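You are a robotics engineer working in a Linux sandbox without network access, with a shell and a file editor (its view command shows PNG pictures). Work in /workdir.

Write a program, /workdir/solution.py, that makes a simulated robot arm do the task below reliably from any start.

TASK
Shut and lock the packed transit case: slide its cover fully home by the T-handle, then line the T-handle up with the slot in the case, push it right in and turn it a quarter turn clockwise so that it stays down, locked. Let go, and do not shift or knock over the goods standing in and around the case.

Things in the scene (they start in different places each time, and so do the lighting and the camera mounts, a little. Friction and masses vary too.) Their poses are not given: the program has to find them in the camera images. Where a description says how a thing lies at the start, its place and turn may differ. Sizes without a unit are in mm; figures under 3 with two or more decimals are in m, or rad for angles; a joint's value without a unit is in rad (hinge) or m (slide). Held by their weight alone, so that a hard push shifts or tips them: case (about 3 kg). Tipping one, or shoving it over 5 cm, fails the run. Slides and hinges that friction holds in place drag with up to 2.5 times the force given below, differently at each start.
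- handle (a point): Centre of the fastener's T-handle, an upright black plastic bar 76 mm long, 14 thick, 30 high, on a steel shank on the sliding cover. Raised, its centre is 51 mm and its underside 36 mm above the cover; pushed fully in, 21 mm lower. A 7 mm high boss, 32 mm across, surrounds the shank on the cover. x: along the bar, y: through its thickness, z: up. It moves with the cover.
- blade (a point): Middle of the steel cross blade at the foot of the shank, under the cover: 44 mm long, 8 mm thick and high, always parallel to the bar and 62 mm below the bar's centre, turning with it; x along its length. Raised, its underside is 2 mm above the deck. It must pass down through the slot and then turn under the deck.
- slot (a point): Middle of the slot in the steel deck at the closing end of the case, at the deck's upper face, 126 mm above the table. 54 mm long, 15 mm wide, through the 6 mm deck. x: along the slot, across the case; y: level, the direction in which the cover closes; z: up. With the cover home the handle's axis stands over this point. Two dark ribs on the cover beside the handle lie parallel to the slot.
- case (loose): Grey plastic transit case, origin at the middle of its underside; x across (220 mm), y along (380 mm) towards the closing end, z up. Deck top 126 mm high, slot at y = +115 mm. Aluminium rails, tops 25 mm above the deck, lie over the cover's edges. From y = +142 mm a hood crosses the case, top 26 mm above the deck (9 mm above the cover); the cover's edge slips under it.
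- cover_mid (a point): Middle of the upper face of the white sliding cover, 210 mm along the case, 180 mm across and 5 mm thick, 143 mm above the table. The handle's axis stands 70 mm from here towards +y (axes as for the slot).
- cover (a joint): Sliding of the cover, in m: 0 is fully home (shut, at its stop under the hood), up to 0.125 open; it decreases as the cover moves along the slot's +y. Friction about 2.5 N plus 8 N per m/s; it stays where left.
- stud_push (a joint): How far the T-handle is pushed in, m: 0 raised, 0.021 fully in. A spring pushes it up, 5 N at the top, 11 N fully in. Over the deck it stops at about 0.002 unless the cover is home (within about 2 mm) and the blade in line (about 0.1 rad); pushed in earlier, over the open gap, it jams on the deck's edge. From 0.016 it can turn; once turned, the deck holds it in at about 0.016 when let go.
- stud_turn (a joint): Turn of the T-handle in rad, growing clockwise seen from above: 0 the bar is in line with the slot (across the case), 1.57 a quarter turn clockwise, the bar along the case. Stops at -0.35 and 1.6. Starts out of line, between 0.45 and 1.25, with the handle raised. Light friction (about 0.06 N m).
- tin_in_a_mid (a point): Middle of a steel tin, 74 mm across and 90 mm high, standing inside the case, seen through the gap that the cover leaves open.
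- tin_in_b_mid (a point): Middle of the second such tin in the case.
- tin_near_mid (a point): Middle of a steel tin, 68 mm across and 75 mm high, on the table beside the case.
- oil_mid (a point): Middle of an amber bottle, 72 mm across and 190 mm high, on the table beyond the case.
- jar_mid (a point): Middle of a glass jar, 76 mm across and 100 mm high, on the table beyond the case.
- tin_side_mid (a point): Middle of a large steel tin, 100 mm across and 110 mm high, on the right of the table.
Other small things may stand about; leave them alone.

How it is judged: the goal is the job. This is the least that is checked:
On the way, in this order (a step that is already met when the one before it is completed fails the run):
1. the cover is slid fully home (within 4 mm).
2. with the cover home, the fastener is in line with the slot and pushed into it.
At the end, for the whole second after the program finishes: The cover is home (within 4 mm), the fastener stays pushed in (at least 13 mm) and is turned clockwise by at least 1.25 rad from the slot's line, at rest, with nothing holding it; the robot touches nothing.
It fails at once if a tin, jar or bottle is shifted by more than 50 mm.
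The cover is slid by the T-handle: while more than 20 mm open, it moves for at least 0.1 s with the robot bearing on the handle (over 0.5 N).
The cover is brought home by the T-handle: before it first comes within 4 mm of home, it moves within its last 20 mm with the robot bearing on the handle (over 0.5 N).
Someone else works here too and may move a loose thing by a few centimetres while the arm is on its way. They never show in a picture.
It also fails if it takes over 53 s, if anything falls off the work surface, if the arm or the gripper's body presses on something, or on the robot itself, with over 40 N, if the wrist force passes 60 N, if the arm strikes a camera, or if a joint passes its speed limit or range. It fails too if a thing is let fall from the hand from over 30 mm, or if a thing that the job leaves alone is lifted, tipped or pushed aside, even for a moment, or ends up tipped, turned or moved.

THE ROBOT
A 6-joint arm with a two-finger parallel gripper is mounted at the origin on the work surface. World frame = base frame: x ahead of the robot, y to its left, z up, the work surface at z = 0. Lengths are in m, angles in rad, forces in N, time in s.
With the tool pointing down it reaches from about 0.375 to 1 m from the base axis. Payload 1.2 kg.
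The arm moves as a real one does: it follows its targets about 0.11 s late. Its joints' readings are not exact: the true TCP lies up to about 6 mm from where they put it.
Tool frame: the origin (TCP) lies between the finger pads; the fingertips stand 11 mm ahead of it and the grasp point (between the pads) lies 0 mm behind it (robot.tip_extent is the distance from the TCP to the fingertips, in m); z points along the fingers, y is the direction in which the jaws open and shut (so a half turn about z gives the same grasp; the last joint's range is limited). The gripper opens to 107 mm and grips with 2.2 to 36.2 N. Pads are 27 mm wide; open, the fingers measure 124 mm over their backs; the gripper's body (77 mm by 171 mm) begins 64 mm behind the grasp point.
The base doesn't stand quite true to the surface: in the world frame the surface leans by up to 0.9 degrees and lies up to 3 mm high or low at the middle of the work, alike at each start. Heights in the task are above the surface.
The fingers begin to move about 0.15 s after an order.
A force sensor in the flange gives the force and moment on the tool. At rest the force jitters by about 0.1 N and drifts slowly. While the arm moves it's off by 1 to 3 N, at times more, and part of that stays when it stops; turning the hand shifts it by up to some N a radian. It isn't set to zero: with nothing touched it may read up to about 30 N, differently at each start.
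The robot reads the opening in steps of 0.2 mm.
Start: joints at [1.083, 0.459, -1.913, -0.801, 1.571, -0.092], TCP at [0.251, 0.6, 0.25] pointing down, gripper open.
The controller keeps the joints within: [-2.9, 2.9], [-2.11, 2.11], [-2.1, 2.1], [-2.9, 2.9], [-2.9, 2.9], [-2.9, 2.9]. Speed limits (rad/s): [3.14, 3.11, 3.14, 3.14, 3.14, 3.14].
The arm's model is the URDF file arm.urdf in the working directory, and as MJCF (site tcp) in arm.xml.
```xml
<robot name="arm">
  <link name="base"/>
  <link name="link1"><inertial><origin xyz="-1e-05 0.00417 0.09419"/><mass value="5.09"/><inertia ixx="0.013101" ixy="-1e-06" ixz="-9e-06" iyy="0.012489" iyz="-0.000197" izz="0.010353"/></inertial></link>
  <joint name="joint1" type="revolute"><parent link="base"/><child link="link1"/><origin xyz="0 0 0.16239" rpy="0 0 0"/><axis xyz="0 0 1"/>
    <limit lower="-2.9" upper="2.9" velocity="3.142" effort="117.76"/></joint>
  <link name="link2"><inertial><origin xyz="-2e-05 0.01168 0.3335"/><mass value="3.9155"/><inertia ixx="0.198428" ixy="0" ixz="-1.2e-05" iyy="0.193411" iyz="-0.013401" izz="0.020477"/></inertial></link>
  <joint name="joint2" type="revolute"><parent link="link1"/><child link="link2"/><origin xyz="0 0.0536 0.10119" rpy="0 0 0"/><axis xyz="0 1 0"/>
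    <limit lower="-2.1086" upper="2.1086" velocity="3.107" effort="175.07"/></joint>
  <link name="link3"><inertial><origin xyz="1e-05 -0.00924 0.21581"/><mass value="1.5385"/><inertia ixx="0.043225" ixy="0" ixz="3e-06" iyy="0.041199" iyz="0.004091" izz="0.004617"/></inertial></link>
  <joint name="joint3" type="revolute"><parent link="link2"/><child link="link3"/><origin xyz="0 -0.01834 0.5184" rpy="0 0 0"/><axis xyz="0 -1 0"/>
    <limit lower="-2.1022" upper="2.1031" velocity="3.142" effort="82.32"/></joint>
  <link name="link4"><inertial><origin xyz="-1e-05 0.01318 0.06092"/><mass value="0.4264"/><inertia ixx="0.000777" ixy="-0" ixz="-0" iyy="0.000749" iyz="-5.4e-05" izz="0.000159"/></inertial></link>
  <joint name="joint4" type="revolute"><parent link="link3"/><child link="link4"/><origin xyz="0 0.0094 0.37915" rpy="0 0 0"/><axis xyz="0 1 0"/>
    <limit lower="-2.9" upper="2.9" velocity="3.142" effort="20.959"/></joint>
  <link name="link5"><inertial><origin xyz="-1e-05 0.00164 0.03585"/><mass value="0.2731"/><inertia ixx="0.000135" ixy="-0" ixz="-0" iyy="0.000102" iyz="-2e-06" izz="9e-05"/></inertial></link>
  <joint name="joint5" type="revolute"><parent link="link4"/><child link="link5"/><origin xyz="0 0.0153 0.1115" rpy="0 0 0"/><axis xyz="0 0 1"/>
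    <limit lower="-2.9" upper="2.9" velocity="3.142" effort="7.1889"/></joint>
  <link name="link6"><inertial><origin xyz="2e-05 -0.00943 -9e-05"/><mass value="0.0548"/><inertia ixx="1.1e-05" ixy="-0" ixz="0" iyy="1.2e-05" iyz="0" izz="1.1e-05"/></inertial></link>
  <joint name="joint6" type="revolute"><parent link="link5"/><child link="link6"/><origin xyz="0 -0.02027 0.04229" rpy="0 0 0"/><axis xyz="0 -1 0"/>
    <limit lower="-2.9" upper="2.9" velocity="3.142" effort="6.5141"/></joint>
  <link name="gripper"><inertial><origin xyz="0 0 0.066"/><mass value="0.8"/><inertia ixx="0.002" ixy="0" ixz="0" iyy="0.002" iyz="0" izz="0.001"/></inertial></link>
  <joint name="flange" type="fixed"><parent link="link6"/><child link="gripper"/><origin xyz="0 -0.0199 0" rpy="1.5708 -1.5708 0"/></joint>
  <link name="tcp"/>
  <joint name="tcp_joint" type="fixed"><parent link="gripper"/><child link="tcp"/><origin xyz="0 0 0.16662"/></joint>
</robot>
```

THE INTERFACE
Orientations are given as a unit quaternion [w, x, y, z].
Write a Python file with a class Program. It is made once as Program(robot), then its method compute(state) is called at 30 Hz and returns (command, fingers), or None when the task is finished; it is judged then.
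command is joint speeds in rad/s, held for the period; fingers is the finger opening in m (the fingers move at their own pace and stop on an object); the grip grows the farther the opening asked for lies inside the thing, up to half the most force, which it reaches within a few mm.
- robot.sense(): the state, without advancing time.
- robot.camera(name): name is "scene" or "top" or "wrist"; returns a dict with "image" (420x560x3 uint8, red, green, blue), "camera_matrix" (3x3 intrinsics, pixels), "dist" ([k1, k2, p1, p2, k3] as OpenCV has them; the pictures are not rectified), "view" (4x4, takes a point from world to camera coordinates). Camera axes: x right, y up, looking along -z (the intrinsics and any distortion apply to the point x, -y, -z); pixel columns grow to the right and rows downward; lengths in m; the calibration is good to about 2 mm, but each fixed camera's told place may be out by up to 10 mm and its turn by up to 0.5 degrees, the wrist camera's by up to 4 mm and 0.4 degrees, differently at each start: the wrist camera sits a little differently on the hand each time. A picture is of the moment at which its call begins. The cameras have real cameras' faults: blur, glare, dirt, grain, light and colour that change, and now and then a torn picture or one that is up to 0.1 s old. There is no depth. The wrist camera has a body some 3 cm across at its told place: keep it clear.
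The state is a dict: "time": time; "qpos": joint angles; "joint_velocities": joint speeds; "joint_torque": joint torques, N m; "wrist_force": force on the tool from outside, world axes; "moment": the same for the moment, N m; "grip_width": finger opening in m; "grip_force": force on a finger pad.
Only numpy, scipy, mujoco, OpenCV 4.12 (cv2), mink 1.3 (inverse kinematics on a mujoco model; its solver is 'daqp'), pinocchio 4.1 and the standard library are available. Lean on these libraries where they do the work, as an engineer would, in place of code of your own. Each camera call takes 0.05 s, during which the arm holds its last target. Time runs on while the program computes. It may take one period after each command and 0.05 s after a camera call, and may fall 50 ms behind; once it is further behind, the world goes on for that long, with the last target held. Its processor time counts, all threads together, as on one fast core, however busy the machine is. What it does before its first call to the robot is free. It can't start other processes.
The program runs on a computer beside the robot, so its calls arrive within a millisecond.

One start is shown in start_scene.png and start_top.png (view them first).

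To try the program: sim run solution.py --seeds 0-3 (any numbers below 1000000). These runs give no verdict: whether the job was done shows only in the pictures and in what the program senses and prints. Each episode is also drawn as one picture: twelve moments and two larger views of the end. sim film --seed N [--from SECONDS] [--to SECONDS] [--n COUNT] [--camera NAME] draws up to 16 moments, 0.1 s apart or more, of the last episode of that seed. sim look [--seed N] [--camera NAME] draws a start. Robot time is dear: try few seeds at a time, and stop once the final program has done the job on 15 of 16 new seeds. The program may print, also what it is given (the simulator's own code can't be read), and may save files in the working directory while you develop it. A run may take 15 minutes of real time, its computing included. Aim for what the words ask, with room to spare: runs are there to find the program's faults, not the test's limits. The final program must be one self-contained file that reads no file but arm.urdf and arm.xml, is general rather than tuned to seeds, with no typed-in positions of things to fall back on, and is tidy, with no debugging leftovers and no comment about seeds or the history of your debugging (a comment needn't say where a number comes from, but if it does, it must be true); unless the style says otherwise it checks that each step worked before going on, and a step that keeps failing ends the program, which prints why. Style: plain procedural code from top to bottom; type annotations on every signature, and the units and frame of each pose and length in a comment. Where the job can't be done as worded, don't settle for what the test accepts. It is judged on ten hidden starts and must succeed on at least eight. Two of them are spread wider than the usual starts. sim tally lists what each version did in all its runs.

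View /workdir/start_scene.png

View /workdir/start_top.png

```bash
cd /workdir; ls -la; cat arm.xml; sim --help; nproc
```

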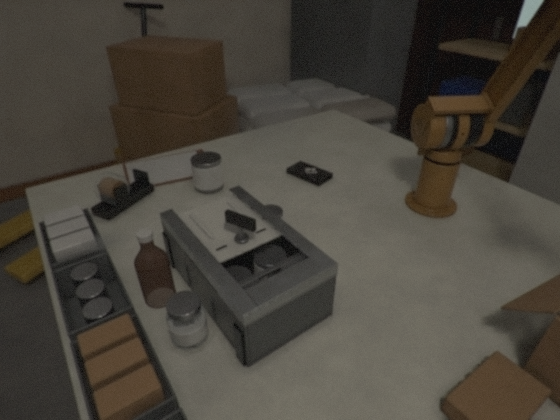

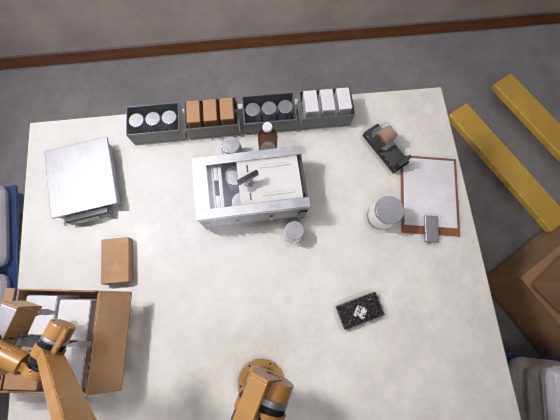

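```text
total 620
drwxr-xr-x  3 agent agent   4096 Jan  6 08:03 .
drwxr-xr-x 23 root  root    4096 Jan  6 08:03 ..
-rw-r--r--  1 agent agent   3038 Jan  1  1970 arm.urdf
-rw-r--r--  1 agent agent   2074 Jan  1  1970 arm.xml
drwxr-xr-x  2 agent agent   4096 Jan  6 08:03 pics
-rw-r--r--  1 agent agent 330073 Jan  1  1970 start_scene.png
-rw-r--r--  1 agent agent 281299 Jan  1  1970 start_top.png
<mujoco model="arm">
  <compiler angle="radian" eulerseq="XYZ"/>
  <worldbody>
    <body name="link1" pos="0 0 0.16239" euler="0 0 0">
      <joint name="joint1" axis="0 0 1" range="-2.9 2.9" armature="2.62"/>
      <inertial pos="-1e-05 0.00417 0.09419" mass="5.09" fullinertia="0.013101 0.012489 0.010353 -1e-06 -9e-06 -0.000197"/>
      <body name="link2" pos="0 0.0536 0.10119" euler="0 0 0">
        <joint name="joint2" axis="0 1 0" range="-2.1086 2.1086" armature="6.61"/>
        <inertial pos="-2e-05 0.01168 0.3335" mass="3.9155" fullinertia="0.198428 0.193411 0.020477 0 -1.2e-05 -0.013401"/>
        <body name="link3" pos="0 -0.01834 0.5184" euler="0 0 0">
          <joint name="joint3" axis="0 -1 0" range="-2.1022 2.1031" armature="0.94"/>
          <inertial pos="1e-05 -0.00924 0.21581" mass="1.5385" fullinertia="0.043225 0.041199 0.004617 0 3e-06 0.004091"/>
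          <body name="link4" pos="0 0.0094 0.37915" euler="0 0 0">
            <joint name="joint4" axis="0 1 0" range="-2.9 2.9" armature="0.122"/>
            <inertial pos="-1e-05 0.01318 0.06092" mass="0.4264" fullinertia="0.000777 0.000749 0.000159 -0 -0 -5.4e-05"/>
            <body name="link5" pos="0 0.0153 0.1115" euler="0 0 0">
              <joint name="joint5" axis="0 0 1" range="-2.9 2.9" armature="0.0224"/>
              <inertial pos="-1e-05 0.00164 0.03585" mass="0.2731" fullinertia="0.000135 0.000102 9e-05 -0 -0 -2e-06"/>
              <body name="link6" pos="0 -0.02027 0.04229" euler="0 0 0">
                <joint name="joint6" axis="0 -1 0" range="-2.9 2.9" armature="0.013"/>
                <inertial pos="2e-05 -0.00943 -9e-05" mass="0.0548" fullinertia="1.1e-05 1.2e-05 1.1e-05 -0 0 0"/>
                <body name="gripper" pos="0 -0.0199 0" euler="1.5708 -1.5708 0">
                  <inertial pos="0 0 0.066" mass="0.8" diaginertia="0.002 0.002 0.001"/>
                  <site name="tcp" pos="0 0 0.16662"/>
                </body>
              </body>
            </body>
          </body>
        </body>
      </body>
    </body>
  </worldbody>
</mujoco>usage: sim [-h] {run,look,film,tally} ...

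positional arguments:
  {run,look,film,tally}

options:
  -h, --help            show this help message and exit
4
```

```bash
cd /workdir; for c in run look film tally; do sim $c --help; done; sim look --seed 1; sim look --seed 2 --camera top; sim look --seed 2 --camera wrist; ls pics; python -c "import sys;print(sys.version)"; python -c "import matplotlib"
```

```text
usage: sim run [-h] [--seeds SEEDS] [--film] program

positional arguments:
  program

options:
  -h, --help     show this help message and exit
  --seeds SEEDS
  --film
usage: sim look [-h] [--seed SEED] [--camera CAMERA]

options:
  -h, --help       show this help message and exit
  --seed SEED
  --camera CAMERA
usage: sim film [-h] [--seed SEED] [--from START] [--to STOP] [--n N]
                [--camera CAMERA]

options:
  -h, --help       show this help message and exit
  --seed SEED
  --from START
  --to STOP
  --n N
  --camera CAMERA
usage: sim tally [-h] [program]

positional arguments:
  program

options:
  -h, --help  show this help message and exit
picture: /workdir/pics/look_1.png
picture: /workdir/pics/look_2.png
picture: /workdir/pics/look_3.png
look_1.png
look_2.png
look_3.png
3.13.15 (main, Aug  5 2026, 12:25:43) [GCC 15.3.0]
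Traceback (most recent call last):
  File "<string>", line 1, in <module>
    import matplotlib
ModuleNotFoundError: No module named 'matplotlib'
```

View /workdir/pics/look_1.png

View /workdir/pics/look_2.png

View /workdir/pics/look_3.png

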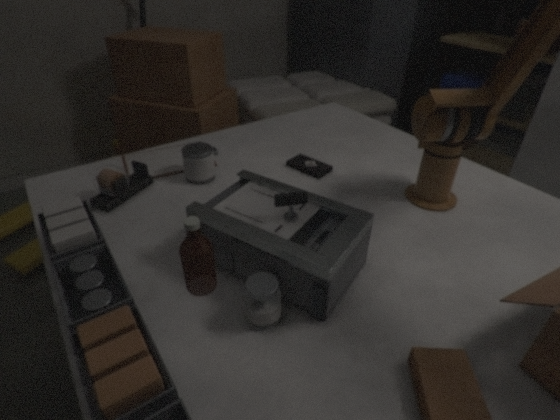

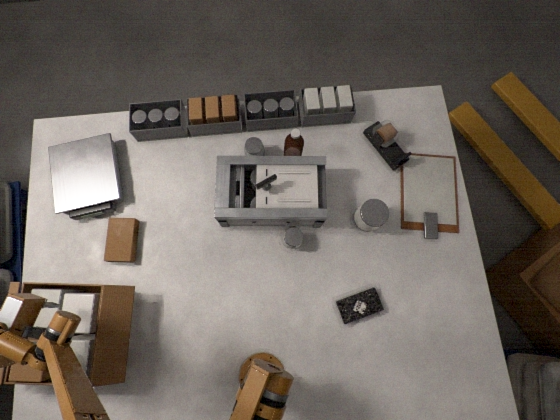

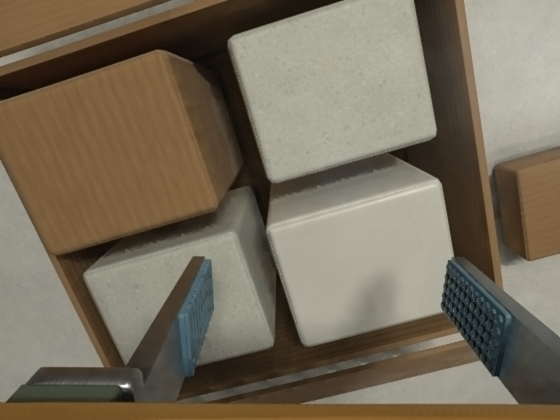

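```bash
cd /workdir; mkdir -p dev data; cat > dev/probe0.py <<'E'
import numpy as np, pickle, time, os
class Program:
    def __init__(s, robot):
        s.r=robot
    def compute(s, st):
        d={n:s.r.camera(n) for n in ("scene","top","wrist")}
        d['state']=st
        print(st, [a for a in dir(s.r) if not a.startswith('_')], s.r.tip_extent)
        for n in ("scene","top","wrist"):
            print(n,{k:v for k,v in d[n].items() if k!='image'})
        pickle.dump(d,open('/workdir/data/p0.pkl','wb'))
        return None
E
sim run dev/probe0.py --seeds 0
cat > dev/k.py <<'E'
import mujoco,pickle,numpy as np
np.set_printoptions(precision=4,suppress=True)
m=mujoco.MjModel.from_xml_path('arm.xml');d=mujoco.MjData(m)
p=pickle.load(open('data/p0.pkl','rb'))
d.qpos[:]=p['state']['qpos'];mujoco.mj_forward(m,d)
T=np.eye(4);T[:3,:3]=d.site_xmat[0].reshape(3,3);T[:3,3]=d.site_xpos[0]
print(T);print(np.linalg.inv(T)@np.linalg.inv(p['wrist']['view']))
for n in('top','scene'):print(np.linalg.inv(p[n]['view']))
E
python dev/k.py
```

```text
seed 0: ran (1.45 s)
  peaks (forces smoothed over 0.04 s; joint_speed as a share of its limit): {'wrist_N': 0.02, 'joint_speed': 0.0}
  printed:
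    {'time': 0.0, 'qpos': array([ 1.08260059,  0.45851868, -1.91292836, -0.80003979,  1.57080182,
           -0.09240482]), 'joint_velocities': array([ 2.71016000e-04, -3.96971044e-04, -3.50291402e-04, -1.79633094e-03,
           -9.95374034e-04,  2.97397771e-05]), 'joint_torque': array([-1.17034683e-01, -2.30482046e+01,  9.00588832e+00, -1.95984581e+00,
           -1.90206812e-03,  2.11601788e-03]), 'wrist_force': array([  9.37625312,  18.22727158, -30.543827  ]), 'moment': array([ 0.44152146, -0.55645624, -0.19571274]), 'grip_force': 0.0, 'grip_width': 0.10667199999999999} ['MotionError', 'camera', 'sense', 'tip_extent'] 0.011
    scene {'camera_matrix': array([[376.075,   0.   , 280.375],
           [  0.   , 375.9  , 209.85 ],
           [  0.   ,   0.   ,   1.   ]]), 'dist': array([-0.028 ,  0.0185,  0.    ,  0.    ,  0.    ]), 'view': array([[-0.83679142,  0.54736036,  0.01329479,  0.48442127],
           [-0.30800292, -0.4906653 ,  0.81509617,  0.02926736],
           [ 0.45267463,  0.67797065,  0.5791731 , -1.21931296],
           [ 0.        ,  0.        ,  0.        ,  1.        ]])}
    top {'camera_matrix': array([[344.4525 ,   0.     , 272.12375],
           [  0.     , 343.56   , 211.46875],
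           [  0.     ,   0.     ,   1.     ]]), 'dist': array([-0.05142,  0.05377, -0.00019,  0.00067, -0.01749]), 'view': array([[-0.02676558, -0.99961337,  0.00753105, -0.07334854],
           [ 0.97563282, -0.02448078,  0.21803965, -0.57020314],
           [-0.21777098,  0.0131835 ,  0.97591085, -1.14977522],
           [ 0.        ,  0.        ,  0.        ,  1.        ]])}
    wrist {'camera_matrix': array([[378.74666667,   0.        , 279.5       ],
           [  0.        , 379.75      , 209.5       ],
           [  0.        ,   0.        ,   1.        ]]), 'dist': array([-0.06652,  0.06   ,  0.     ,  0.     ,  0.     ]), 'view': array([[ 0.92247324, -0.38605907,  0.00123193,  0.02116366],
           [ 0.37017883,  0.88361314, -0.28669751, -0.58586111],
           [ 0.10959362,  0.26492682,  0.95802037, -0.58757655],
           [ 0.        ,  0.        ,  0.        ,  1.        ]])}
1 run
[[ 0.3855  0.9227 -0.0003  0.2506]
 [ 0.9227 -0.3855 -0.0005  0.5996]
 [-0.0006 -0.0001 -1.      0.2494]
 [ 0.      0.      0.      1.    ]]
[[-0.0006  0.9582  0.2861  0.0798]
 [ 1.      0.0009 -0.0011 -0.0213]
 [-0.0013  0.2861 -0.9582 -0.1456]
 [ 0.      0.      0.      1.    ]]
[[-0.0268  0.9756 -0.2178  0.304 ]
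 [-0.9996 -0.0245  0.0132 -0.0721]
 [ 0.0075  0.218   0.9759  1.247 ]
 [ 0.      0.      0.      1.    ]]
[[-0.8368 -0.308   0.4527  0.9663]
 [ 0.5474 -0.4907  0.678   0.5759]
 [ 0.0133  0.8151  0.5792  0.6759]
 [ 0.      0.      0.      1.    ]]
```

```bash
cd /workdir; cat > dev/probe1.py <<'E'
import numpy as np, pickle, time, os, mujoco, mink, glob
from scipy.spatial.transform import Rotation as R
DT=1/30
def down(yaw): return R.from_euler('z',yaw).as_matrix()@np.diag([1.,-1,-1])
class Program:
    def __init__(s, robot):
        s.m=mujoco.MjModel.from_xml_path('arm.xml'); s.c=mink.Configuration(s.m)
        s.t=mink.FrameTask('tcp','site',1.0,0.3)
        s.r=robot; s.g=s.run(); s.log=[]; s.pics=[]
    def compute(s, st):
        s.st=st; s.log.append((st,s.c.q.copy()))
        return next(s.g,None)
    def move(s,p,yaw,T):
        X=s.c.get_transform_frame_to_world('tcp','site'); p0=X.translation(); M=X.rotation().as_matrix(); y0=np.arctan2(M[1,0],M[0,0])
        n=int(T/DT)
        for i in range(1,n+12):
            u=min(1,i/n); u=u*u*(3-2*u)
            s.t.set_target(mink.SE3.from_rotation_and_translation(mink.SO3.from_matrix(down(y0+u*(yaw-y0))),p0+u*(np.array(p)-p0)))
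            v=mink.solve_ik(s.c,[s.t],DT,'daqp',damping=1e-6); s.c.integrate_inplace(v,DT)
            yield v,0.107
    def snap(s,n):
        st=s.r.sense(); c=s.r.camera(n); c['q']=st['qpos']; c['name']=n; s.pics.append(c)
    def run(s):
        s.c.update(s.st['qpos'])
        s.snap('top');s.snap('scene');s.snap('top')
        yield from s.move([0.27,0.58,0.38],1.17,0.7)
        yield from s.move([0.62,0.03,0.38],0,1.8)
        s.snap('wrist');s.snap('wrist')
        yield from s.move([0.62,0.03,0.28],0,0.8)
        s.snap('wrist')
        yield from s.move([0.62,0.03,0.28],-1.2,1.0)
        s.snap('wrist')
        k=len(glob.glob('/workdir/data/a*.pkl'))
        pickle.dump((s.pics,s.log),open(f'/workdir/data/a{time.time_ns()}.pkl','wb'))
E
sim run dev/probe1.py --seeds 0-5; ls data
cat > dev/show.py <<'E'
import pickle,glob,cv2,numpy as np
fs=sorted(glob.glob('data/a*.pkl'))
rows=[]
for f in fs:
    p,l=pickle.load(open(f,'rb'))
    rows.append(np.hstack([p[i]['image'][...,::-1] for i in (0,3,6)]))
cv2.imwrite('pics/a.png',np.vstack(rows[:3]));cv2.imwrite('pics/b.png',np.vstack(rows[3:6]))
E
python dev/show.py
```

```text
seed 0: ran (7.42 s)
  peaks (forces smoothed over 0.04 s; joint_speed as a share of its limit): {'wrist_N': 1.15, 'joint_speed': 0.56}
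seed 1: ran (7.42 s)
  peaks (forces smoothed over 0.04 s; joint_speed as a share of its limit): {'wrist_N': 1.15, 'joint_speed': 0.56}
seed 2: ran (7.42 s)
  peaks (forces smoothed over 0.04 s; joint_speed as a share of its limit): {'wrist_N': 1.15, 'joint_speed': 0.56}
seed 3: ran (7.42 s)
  peaks (forces smoothed over 0.04 s; joint_speed as a share of its limit): {'wrist_N': 1.15, 'joint_speed': 0.56}
seed 4: ran (7.42 s)
  peaks (forces smoothed over 0.04 s; joint_speed as a share of its limit): {'wrist_N': 1.15, 'joint_speed': 0.56}
seed 5: ran (7.42 s)
  peaks (forces smoothed over 0.04 s; joint_speed as a share of its limit): {'wrist_N': 1.15, 'joint_speed': 0.56}
seed 0 drawn, picture: /workdir/pics/film_7_0.png
seed 1 drawn, picture: /workdir/pics/film_7_1.png
seed 2 drawn, picture: /workdir/pics/film_7_2.png
seed 3 drawn, picture: /workdir/pics/film_7_3.png
seed 4 drawn, picture: /workdir/pics/film_7_4.png
seed 5 drawn, picture: /workdir/pics/film_7_5.png
6 run
a1799222715654912595.pkl
a1799222715706207317.pkl
a1799222715870054952.pkl
a1799222717480054528.pkl
a1799222725279908543.pkl
a1799222725588505267.pkl
p0.pkl
```

View /workdir/pics/a.png

View /workdir/pics/b.png

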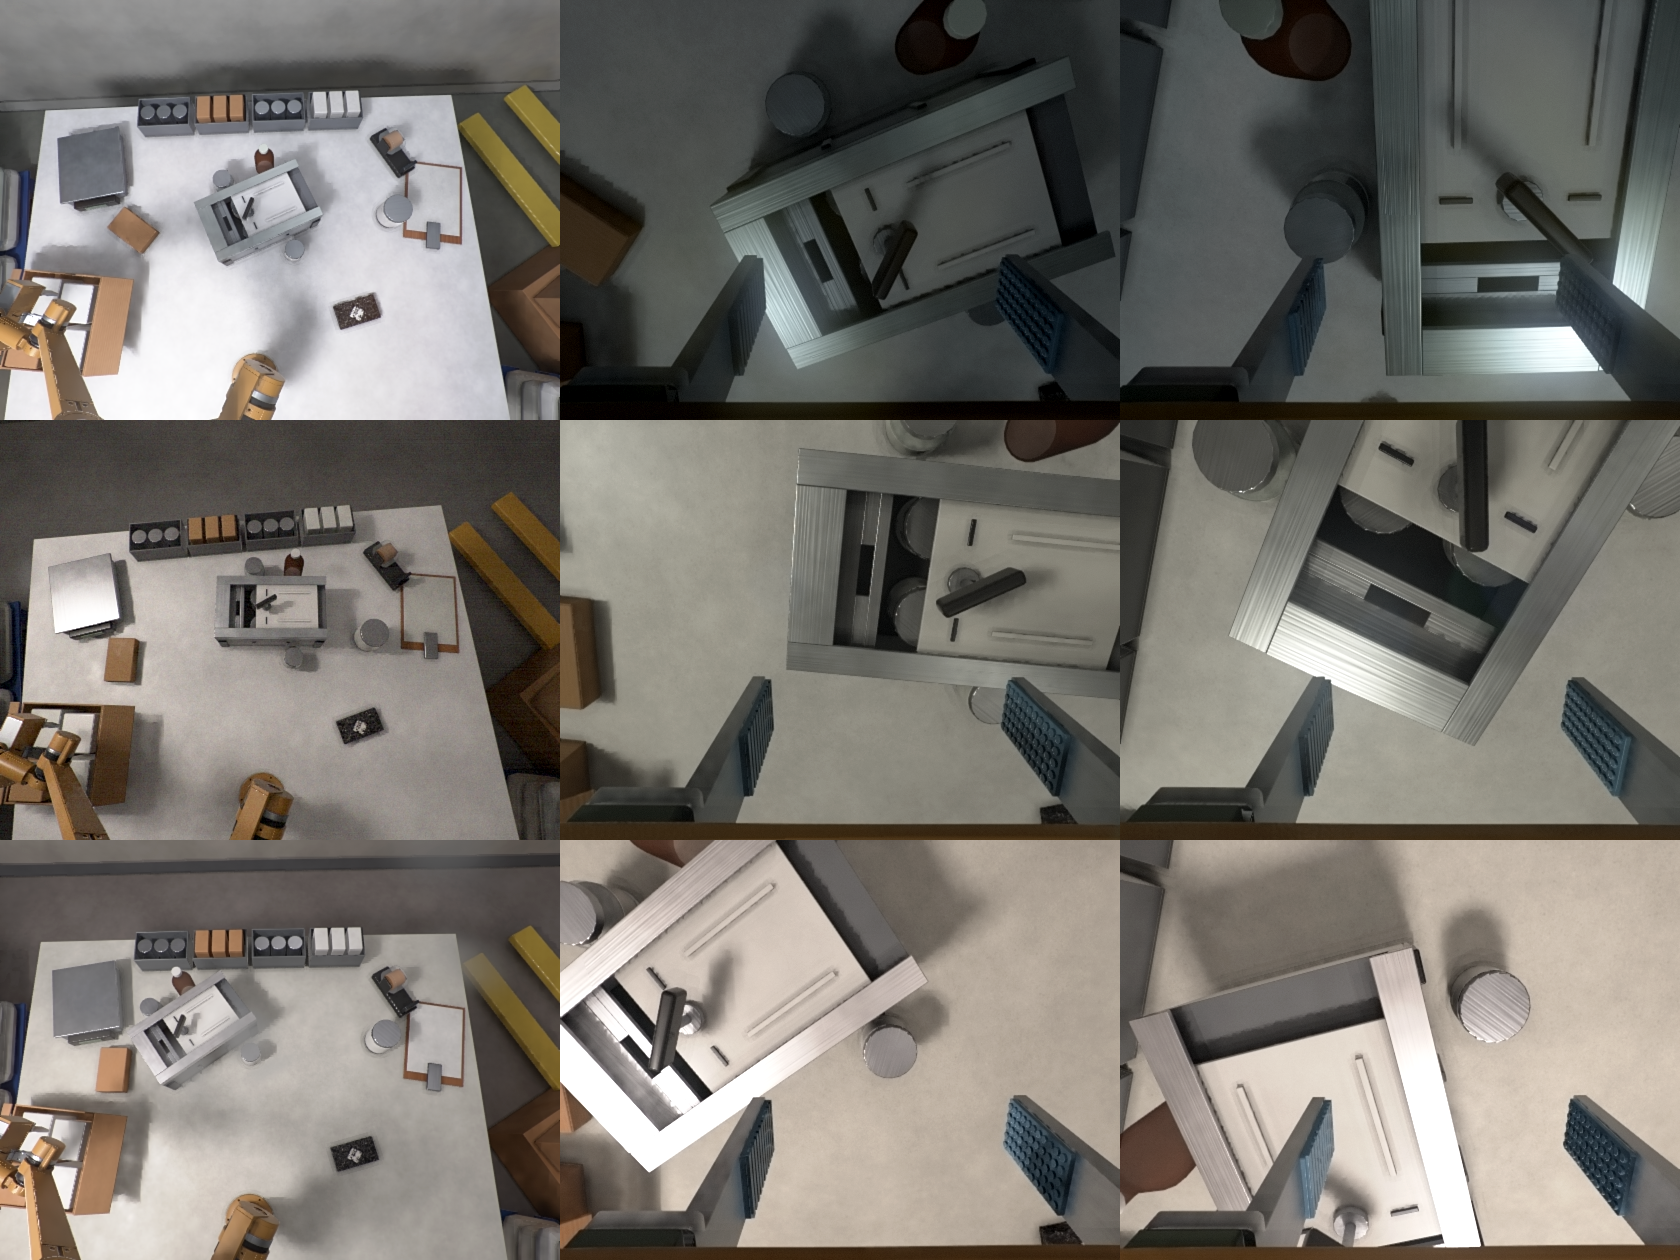

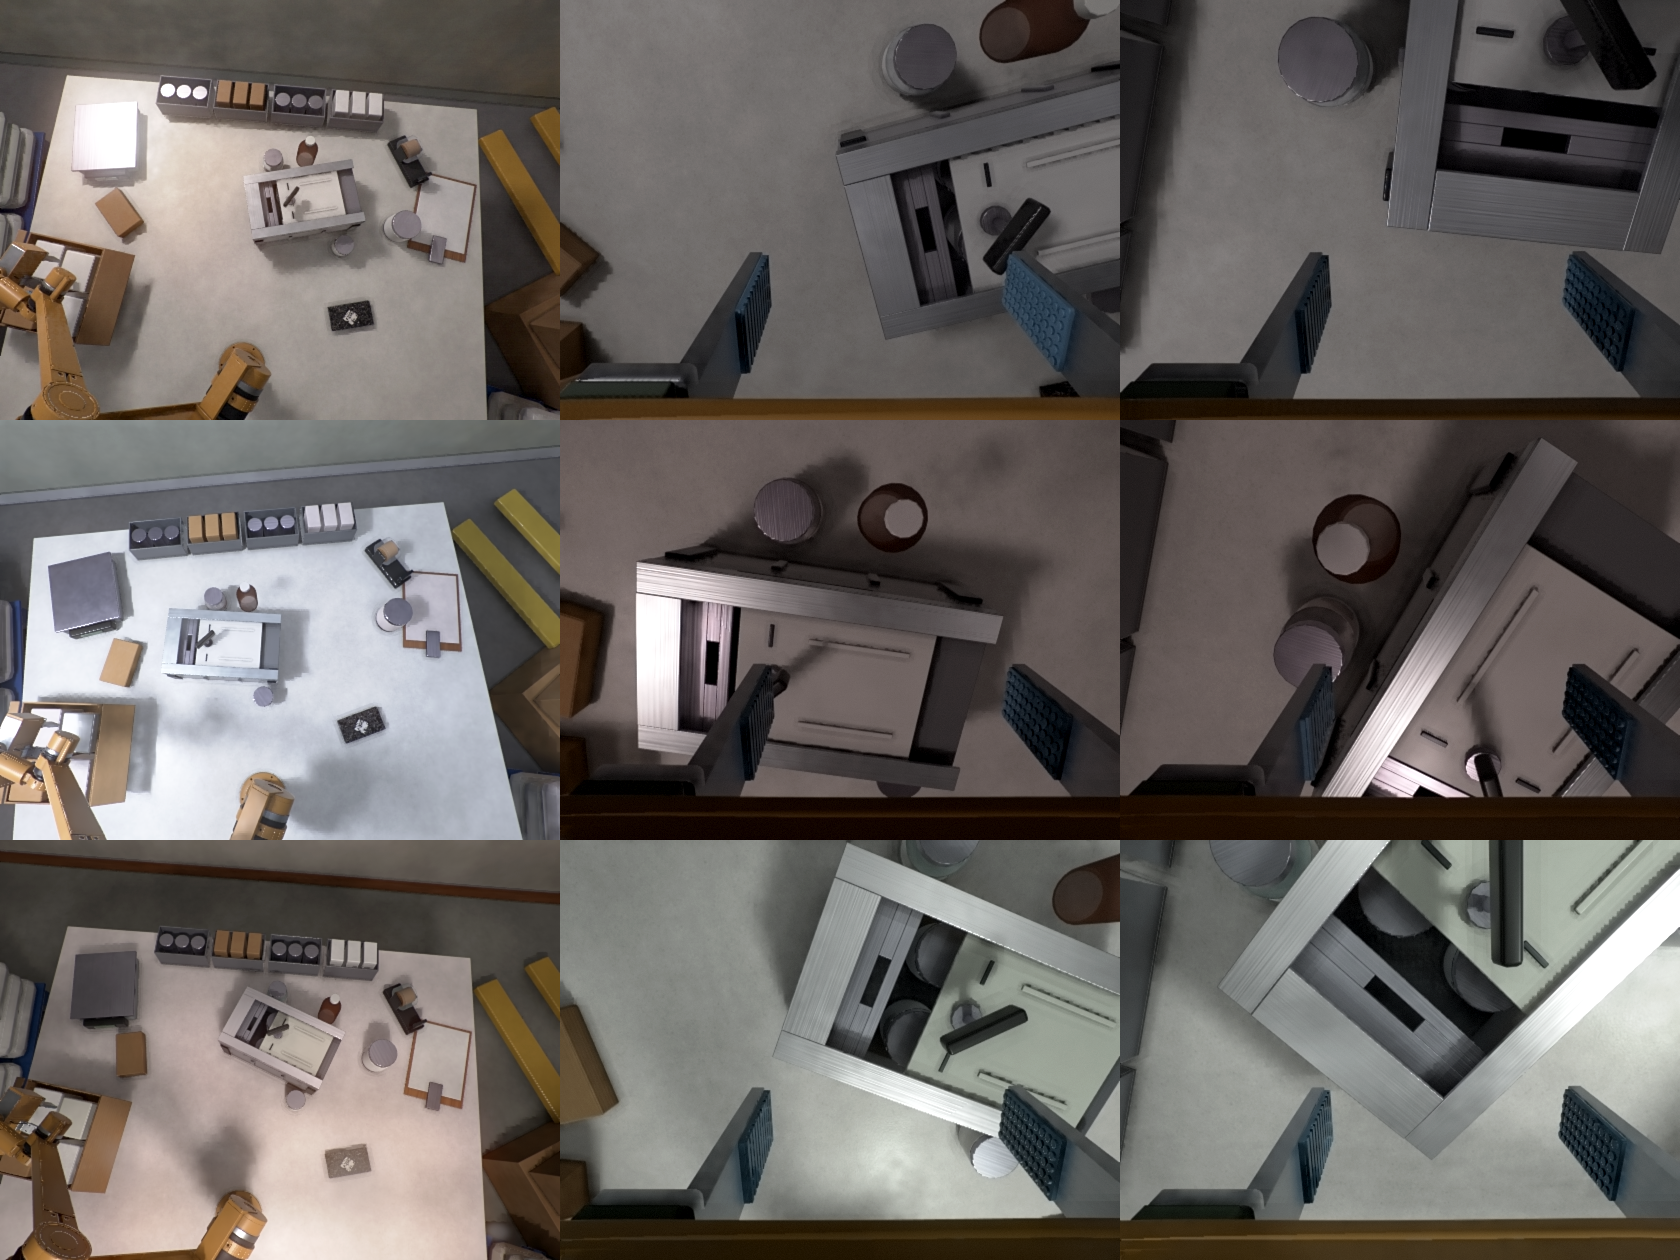

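```bash
cd /workdir; cat > dev/rect.py <<'E'
import pickle,glob,cv2,numpy as np,mujoco
np.set_printoptions(precision=4,suppress=True)
fs=sorted(glob.glob('data/a*.pkl'))
def proj(c,P):
    V=np.diag([1,-1,-1,1.])@c['view']
    return cv2.projectPoints(P.reshape(-1,3),cv2.Rodrigues(V[:3,:3])[0],V[:3,3],c['camera_matrix'],c['dist'])[0].reshape(P.shape[:-1]+(2,))
def rect(c,z,cx,cy,yaw,res=0.0005,W=0.44,H=0.3):
    v,u=np.meshgrid(-(np.arange(int(W/res))*res-W/2),-(np.arange(int(H/res))*res-H/2))
    P=np.stack([cx+u*np.cos(yaw)-v*np.sin(yaw),cy+u*np.sin(yaw)+v*np.cos(yaw),z+0*u],-1)
    m=proj(c,P).astype(np.float32)
    im=cv2.remap(c['image'][...,::-1],m,None,cv2.INTER_CUBIC)
    return (255*(im/im.max())**0.6).astype(np.uint8)
def back(c,px,z):
    n=cv2.undistortPoints(np.array([[px]],float),c['camera_matrix'],c['dist'])[0,0]
    T=np.linalg.inv(c['view']);d=T[:3,:3]@[n[0],-n[1],-1];return T[:3,3]+d*(z-T[2,3])/d[2]
if __name__=='__main__':
  out=[]
  for i,pts in ((0,[(150,207),(509,57),(554,256),(236,368)]),(4,[(77,141),(443,196),(396,370),(77,329)])):
    p,l=pickle.load(open(fs[i],'rb'));c=p[3]
    Q=np.array([back(c,x,.151) for x in pts]);print(Q,np.linalg.norm(Q-np.roll(Q,1,0),axis=1))
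    ce=Q.mean(0);d=Q[0]-Q[1]+Q[3]-Q[2];yaw=np.arctan2(-d[0],d[1])
    out.append(np.hstack([rect(c,z,ce[0],ce[1],yaw) for z in(.151,.143)]))
  cv2.imwrite('pics/a.png',np.vstack(out))
  m=mujoco.MjModel.from_xml_path('arm.xml');d=mujoco.MjData(m)
  for f in fs:
    p,l=pickle.load(open(f,'rb'))
    for c in p[3:]:
      d.qpos[:]=c['q'];mujoco.mj_forward(m,d)
      T=np.eye(4);T[:3,:3]=d.site_xmat[0].reshape(3,3);T[:3,3]=d.site_xpos[0]
      X=np.linalg.inv(T)@np.linalg.inv(c['view']);print(X[:3,3],X[:3,2],T[:3,3])
  for st,q in l[::5]:print(round(st['time'],2),st['wrist_force'],st['moment'],(st['qpos']-q))
E
python dev/rect.py
```

View /workdir/pics/a.png

```text
[[ 0.5906  0.1855  0.151 ]
 [ 0.7368 -0.1645  0.151 ]
 [ 0.5348 -0.2493  0.151 ]
 [ 0.391   0.103   0.151 ]] [0.216  0.3792 0.2191 0.3805]
[[ 0.6588  0.2524  0.151 ]
 [ 0.6023 -0.118   0.151 ]
 [ 0.3871 -0.0889  0.151 ]
 [ 0.4437  0.2861  0.151 ]] [0.2178 0.3746 0.2171 0.3792]
[ 0.0798 -0.0213 -0.1456] [ 0.2861 -0.0011 -0.9582] [0.6198 0.0302 0.3804]
[ 0.0798 -0.0213 -0.1456] [ 0.2861 -0.0011 -0.9582] [0.6199 0.0303 0.3804]
[ 0.0798 -0.0213 -0.1456] [ 0.2861 -0.0011 -0.9582] [0.6203 0.0302 0.2803]
[ 0.0798 -0.0213 -0.1456] [ 0.2861 -0.0011 -0.9582] [0.6201 0.03   0.2802]
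[ 0.0798 -0.0213 -0.1456] [ 0.2861 -0.0011 -0.9582] [0.6198 0.0302 0.3804]
[ 0.0798 -0.0213 -0.1456] [ 0.2861 -0.0011 -0.9582] [0.6199 0.0303 0.3804]
[ 0.0798 -0.0213 -0.1456] [ 0.2861 -0.0011 -0.9582] [0.6203 0.0302 0.2803]
[ 0.0798 -0.0213 -0.1456] [ 0.2861 -0.0011 -0.9582] [0.6201 0.03   0.2802]
[ 0.0798 -0.0212 -0.1456] [ 0.2861 -0.0011 -0.9582] [0.6198 0.0302 0.3804]
[ 0.0798 -0.0213 -0.1456] [ 0.2861 -0.0011 -0.9582] [0.6199 0.0303 0.3804]
[ 0.0798 -0.0213 -0.1456] [ 0.2861 -0.0011 -0.9582] [0.6203 0.0302 0.2803]
[ 0.0798 -0.0213 -0.1456] [ 0.2861 -0.0011 -0.9582] [0.6201 0.03   0.2802]
[ 0.0798 -0.0213 -0.1456] [ 0.2861 -0.0011 -0.9582] [0.6198 0.0302 0.3804]
[ 0.0798 -0.0213 -0.1456] [ 0.2861 -0.0011 -0.9582] [0.6199 0.0303 0.3804]
[ 0.0798 -0.0213 -0.1456] [ 0.2861 -0.0011 -0.9582] [0.6203 0.0302 0.2803]
[ 0.0798 -0.0213 -0.1456] [ 0.2861 -0.0011 -0.9582] [0.6201 0.03   0.2802]
[ 0.0798 -0.0213 -0.1456] [ 0.2861 -0.0011 -0.9582] [0.6198 0.0302 0.3804]
[ 0.0798 -0.0213 -0.1456] [ 0.2861 -0.0011 -0.9582] [0.6199 0.0303 0.3804]
[ 0.0798 -0.0213 -0.1456] [ 0.2861 -0.0011 -0.9582] [0.6203 0.0302 0.2803]
[ 0.0798 -0.0213 -0.1456] [ 0.2861 -0.0011 -0.9582] [0.6201 0.03   0.2802]
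[ 0.0798 -0.0213 -0.1456] [ 0.2861 -0.0011 -0.9582] [0.6198 0.0302 0.3804]
[ 0.0798 -0.0213 -0.1456] [ 0.2861 -0.0011 -0.9582] [0.6199 0.0303 0.3804]
[ 0.0798 -0.0213 -0.1456] [ 0.2861 -0.0011 -0.9582] [0.6203 0.0302 0.2803]
[ 0.0798 -0.0213 -0.1456] [ 0.2861 -0.0011 -0.9582] [0.6201 0.03   0.2802]
0.0 [-21.2097  -1.701   -6.4575] [ 0.0235  0.6568 -0.2376] [ 1.0826  0.4585 -1.9129 -0.8     1.5708 -0.0924]
0.32 [-21.2326  -1.4483  -7.5537] [ 0.0466  0.6711 -0.2479] [ 0.0049  0.0236 -0.0125 -0.0325  0.      0.0039]
0.48 [-21.1367  -0.8475  -7.4379] [ 0.0488  0.6552 -0.2495] [ 0.0089  0.0393 -0.0278 -0.0636  0.      0.0073]
0.65 [-20.9877  -1.6179  -6.5153] [ 0.0459  0.6419 -0.2416] [ 0.0088  0.0309 -0.0329 -0.0654  0.      0.0075]
0.82 [-20.5679  -1.5619  -5.537 ] [ 0.0194  0.6584 -0.2447] [ 0.0044  0.0106 -0.0177 -0.0345 -0.      0.004 ]
0.98 [-20.7338  -1.2542  -6.5005] [ 0.0451  0.6321 -0.2437] [ 0.0003 -0.0025 -0.0004 -0.0034  0.      0.0004]
1.15 [-20.9037  -1.335   -6.2524] [ 0.0277  0.6544 -0.2434] [ 0.0002 -0.0001 -0.0004 -0.0006  0.      0.0001]
1.32 [-21.1601  -0.9962  -6.2106] [ 0.0652  0.6644 -0.243 ] [ 0.0077  0.0059  0.0073  0.0018  0.     -0.0022]
1.48 [-21.4597  -0.4543  -7.9618] [ 0.0983  0.695  -0.2494] [ 0.0325  0.0225  0.0273  0.0077  0.0001 -0.0075]
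1.65 [-22.3389  -1.1675  -6.1122] [ 0.0858  0.6728 -0.2368] [ 0.0556  0.0292  0.0376  0.0095  0.     -0.0087]
1.82 [-21.3912   0.5311  -6.5898] [ 0.0874  0.6764 -0.2524] [ 0.0771  0.0287  0.0364  0.0079  0.     -0.0054]
1.98 [-21.2357   0.5678  -5.6325] [ 0.0869  0.6579 -0.2425] [0.0937 0.0197 0.025  0.0044 0.     0.    ]
2.15 [-22.5876   2.1012  -6.2083] [ 0.1041  0.6355 -0.241 ] [0.1009 0.0042 0.0072 0.0012 0.     0.0037]
2.32 [-22.8803   2.3122  -6.3496] [ 0.0804  0.6243 -0.2345] [ 0.0958 -0.0132 -0.0129 -0.0021  0.      0.0015]
2.48 [-21.6992   0.9475  -6.2692] [ 0.0862  0.6094 -0.2101] [ 0.0802 -0.0262 -0.0283 -0.0061 -0.     -0.0051]
2.65 [-21.4627   1.7073  -5.4266] [ 0.0741  0.5784 -0.2052] [ 0.0591 -0.0293 -0.0349 -0.0086 -0.     -0.0101]
2.82 [-21.1985   2.0586  -6.1578] [ 0.0745  0.562  -0.1841] [ 0.036  -0.0236 -0.0303 -0.0087 -0.     -0.0105]
2.98 [-21.0459   2.7356  -6.741 ] [ 0.0505  0.5446 -0.1662] [ 0.0121 -0.0105 -0.0144 -0.0049 -0.     -0.0054]
3.15 [-21.2362   3.1227  -6.3338] [ 0.1045  0.5705 -0.1739] [-0.0003 -0.0009 -0.0016 -0.0011 -0.     -0.0005]
3.32 [-21.173    3.0451  -6.317 ] [ 0.1168  0.5871 -0.1735] [ 0.0002 -0.0009 -0.0007 -0.0007  0.     -0.0001]
3.58 [-21.0873   3.0337  -5.944 ] [ 0.1154  0.5714 -0.1682] [ 0.0004 -0.0048  0.0069  0.0103  0.     -0.    ]
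3.75 [-21.0305   2.8694  -5.2206] [ 0.1114  0.577  -0.1722] [ 0.0004 -0.0163  0.0234  0.0355  0.     -0.    ]
3.92 [-21.5829   2.9316  -6.2417] [ 0.1163  0.5779 -0.1726] [ 0.0004 -0.0222  0.0276  0.0482  0.     -0.    ]
4.08 [-21.2815   2.4718  -6.9125] [ 0.096   0.5755 -0.1571] [ 0.0004 -0.0212  0.022   0.0436  0.     -0.    ]
4.25 [-21.0306   2.5212  -7.1217] [ 0.1023  0.5579 -0.1609] [ 0.0004 -0.0093  0.0093  0.0214  0.     -0.    ]
4.42 [-21.2723   2.676   -6.1028] [ 0.1017  0.5805 -0.1609] [ 0.0004  0.0011  0.0005  0.0013 -0.     -0.    ]
4.58 [-21.2054   2.8229  -6.3451] [ 0.1136  0.5777 -0.1733] [ 0.0004  0.0002  0.0005 -0.0005  0.     -0.    ]
4.8 [-21.0698   2.4105  -6.198 ] [ 0.0962  0.5801 -0.1527] [ 0.0004 -0.0002  0.0002 -0.0006  0.     -0.029 ]
4.97 [-21.3695   3.219   -6.4332] [ 0.1002  0.5607 -0.1444] [ 0.0002 -0.0002  0.0001 -0.0006 -0.     -0.1117]
5.13 [-20.1668   4.1819  -6.3024] [ 0.1083  0.5435 -0.0997] [ 0.0002 -0.0002  0.0001 -0.0006  0.     -0.1648]
5.3 [-19.3172   4.5761  -6.3328] [ 0.1047  0.5015 -0.0297] [ 0.0002 -0.0002  0.0001 -0.0006 -0.     -0.1782]
5.47 [-18.5946   4.3168  -6.552 ] [0.0852 0.4795 0.0192] [ 0.0002 -0.0002  0.0001 -0.0006 -0.     -0.1512]
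5.63 [-17.0864   4.7288  -6.2846] [0.0816 0.45   0.0388] [ 0.0002 -0.0002  0.0001 -0.0006 -0.     -0.0838]
5.8 [-17.0994   4.3759  -6.3684] [0.0652 0.4464 0.0593] [ 0.0002 -0.0002  0.0001 -0.0006 -0.     -0.0095]
5.97 [-17.0338   4.3218  -6.5032] [0.0721 0.4662 0.0665] [ 0.0001 -0.0002  0.0001 -0.0006 -0.     -0.0004]
```

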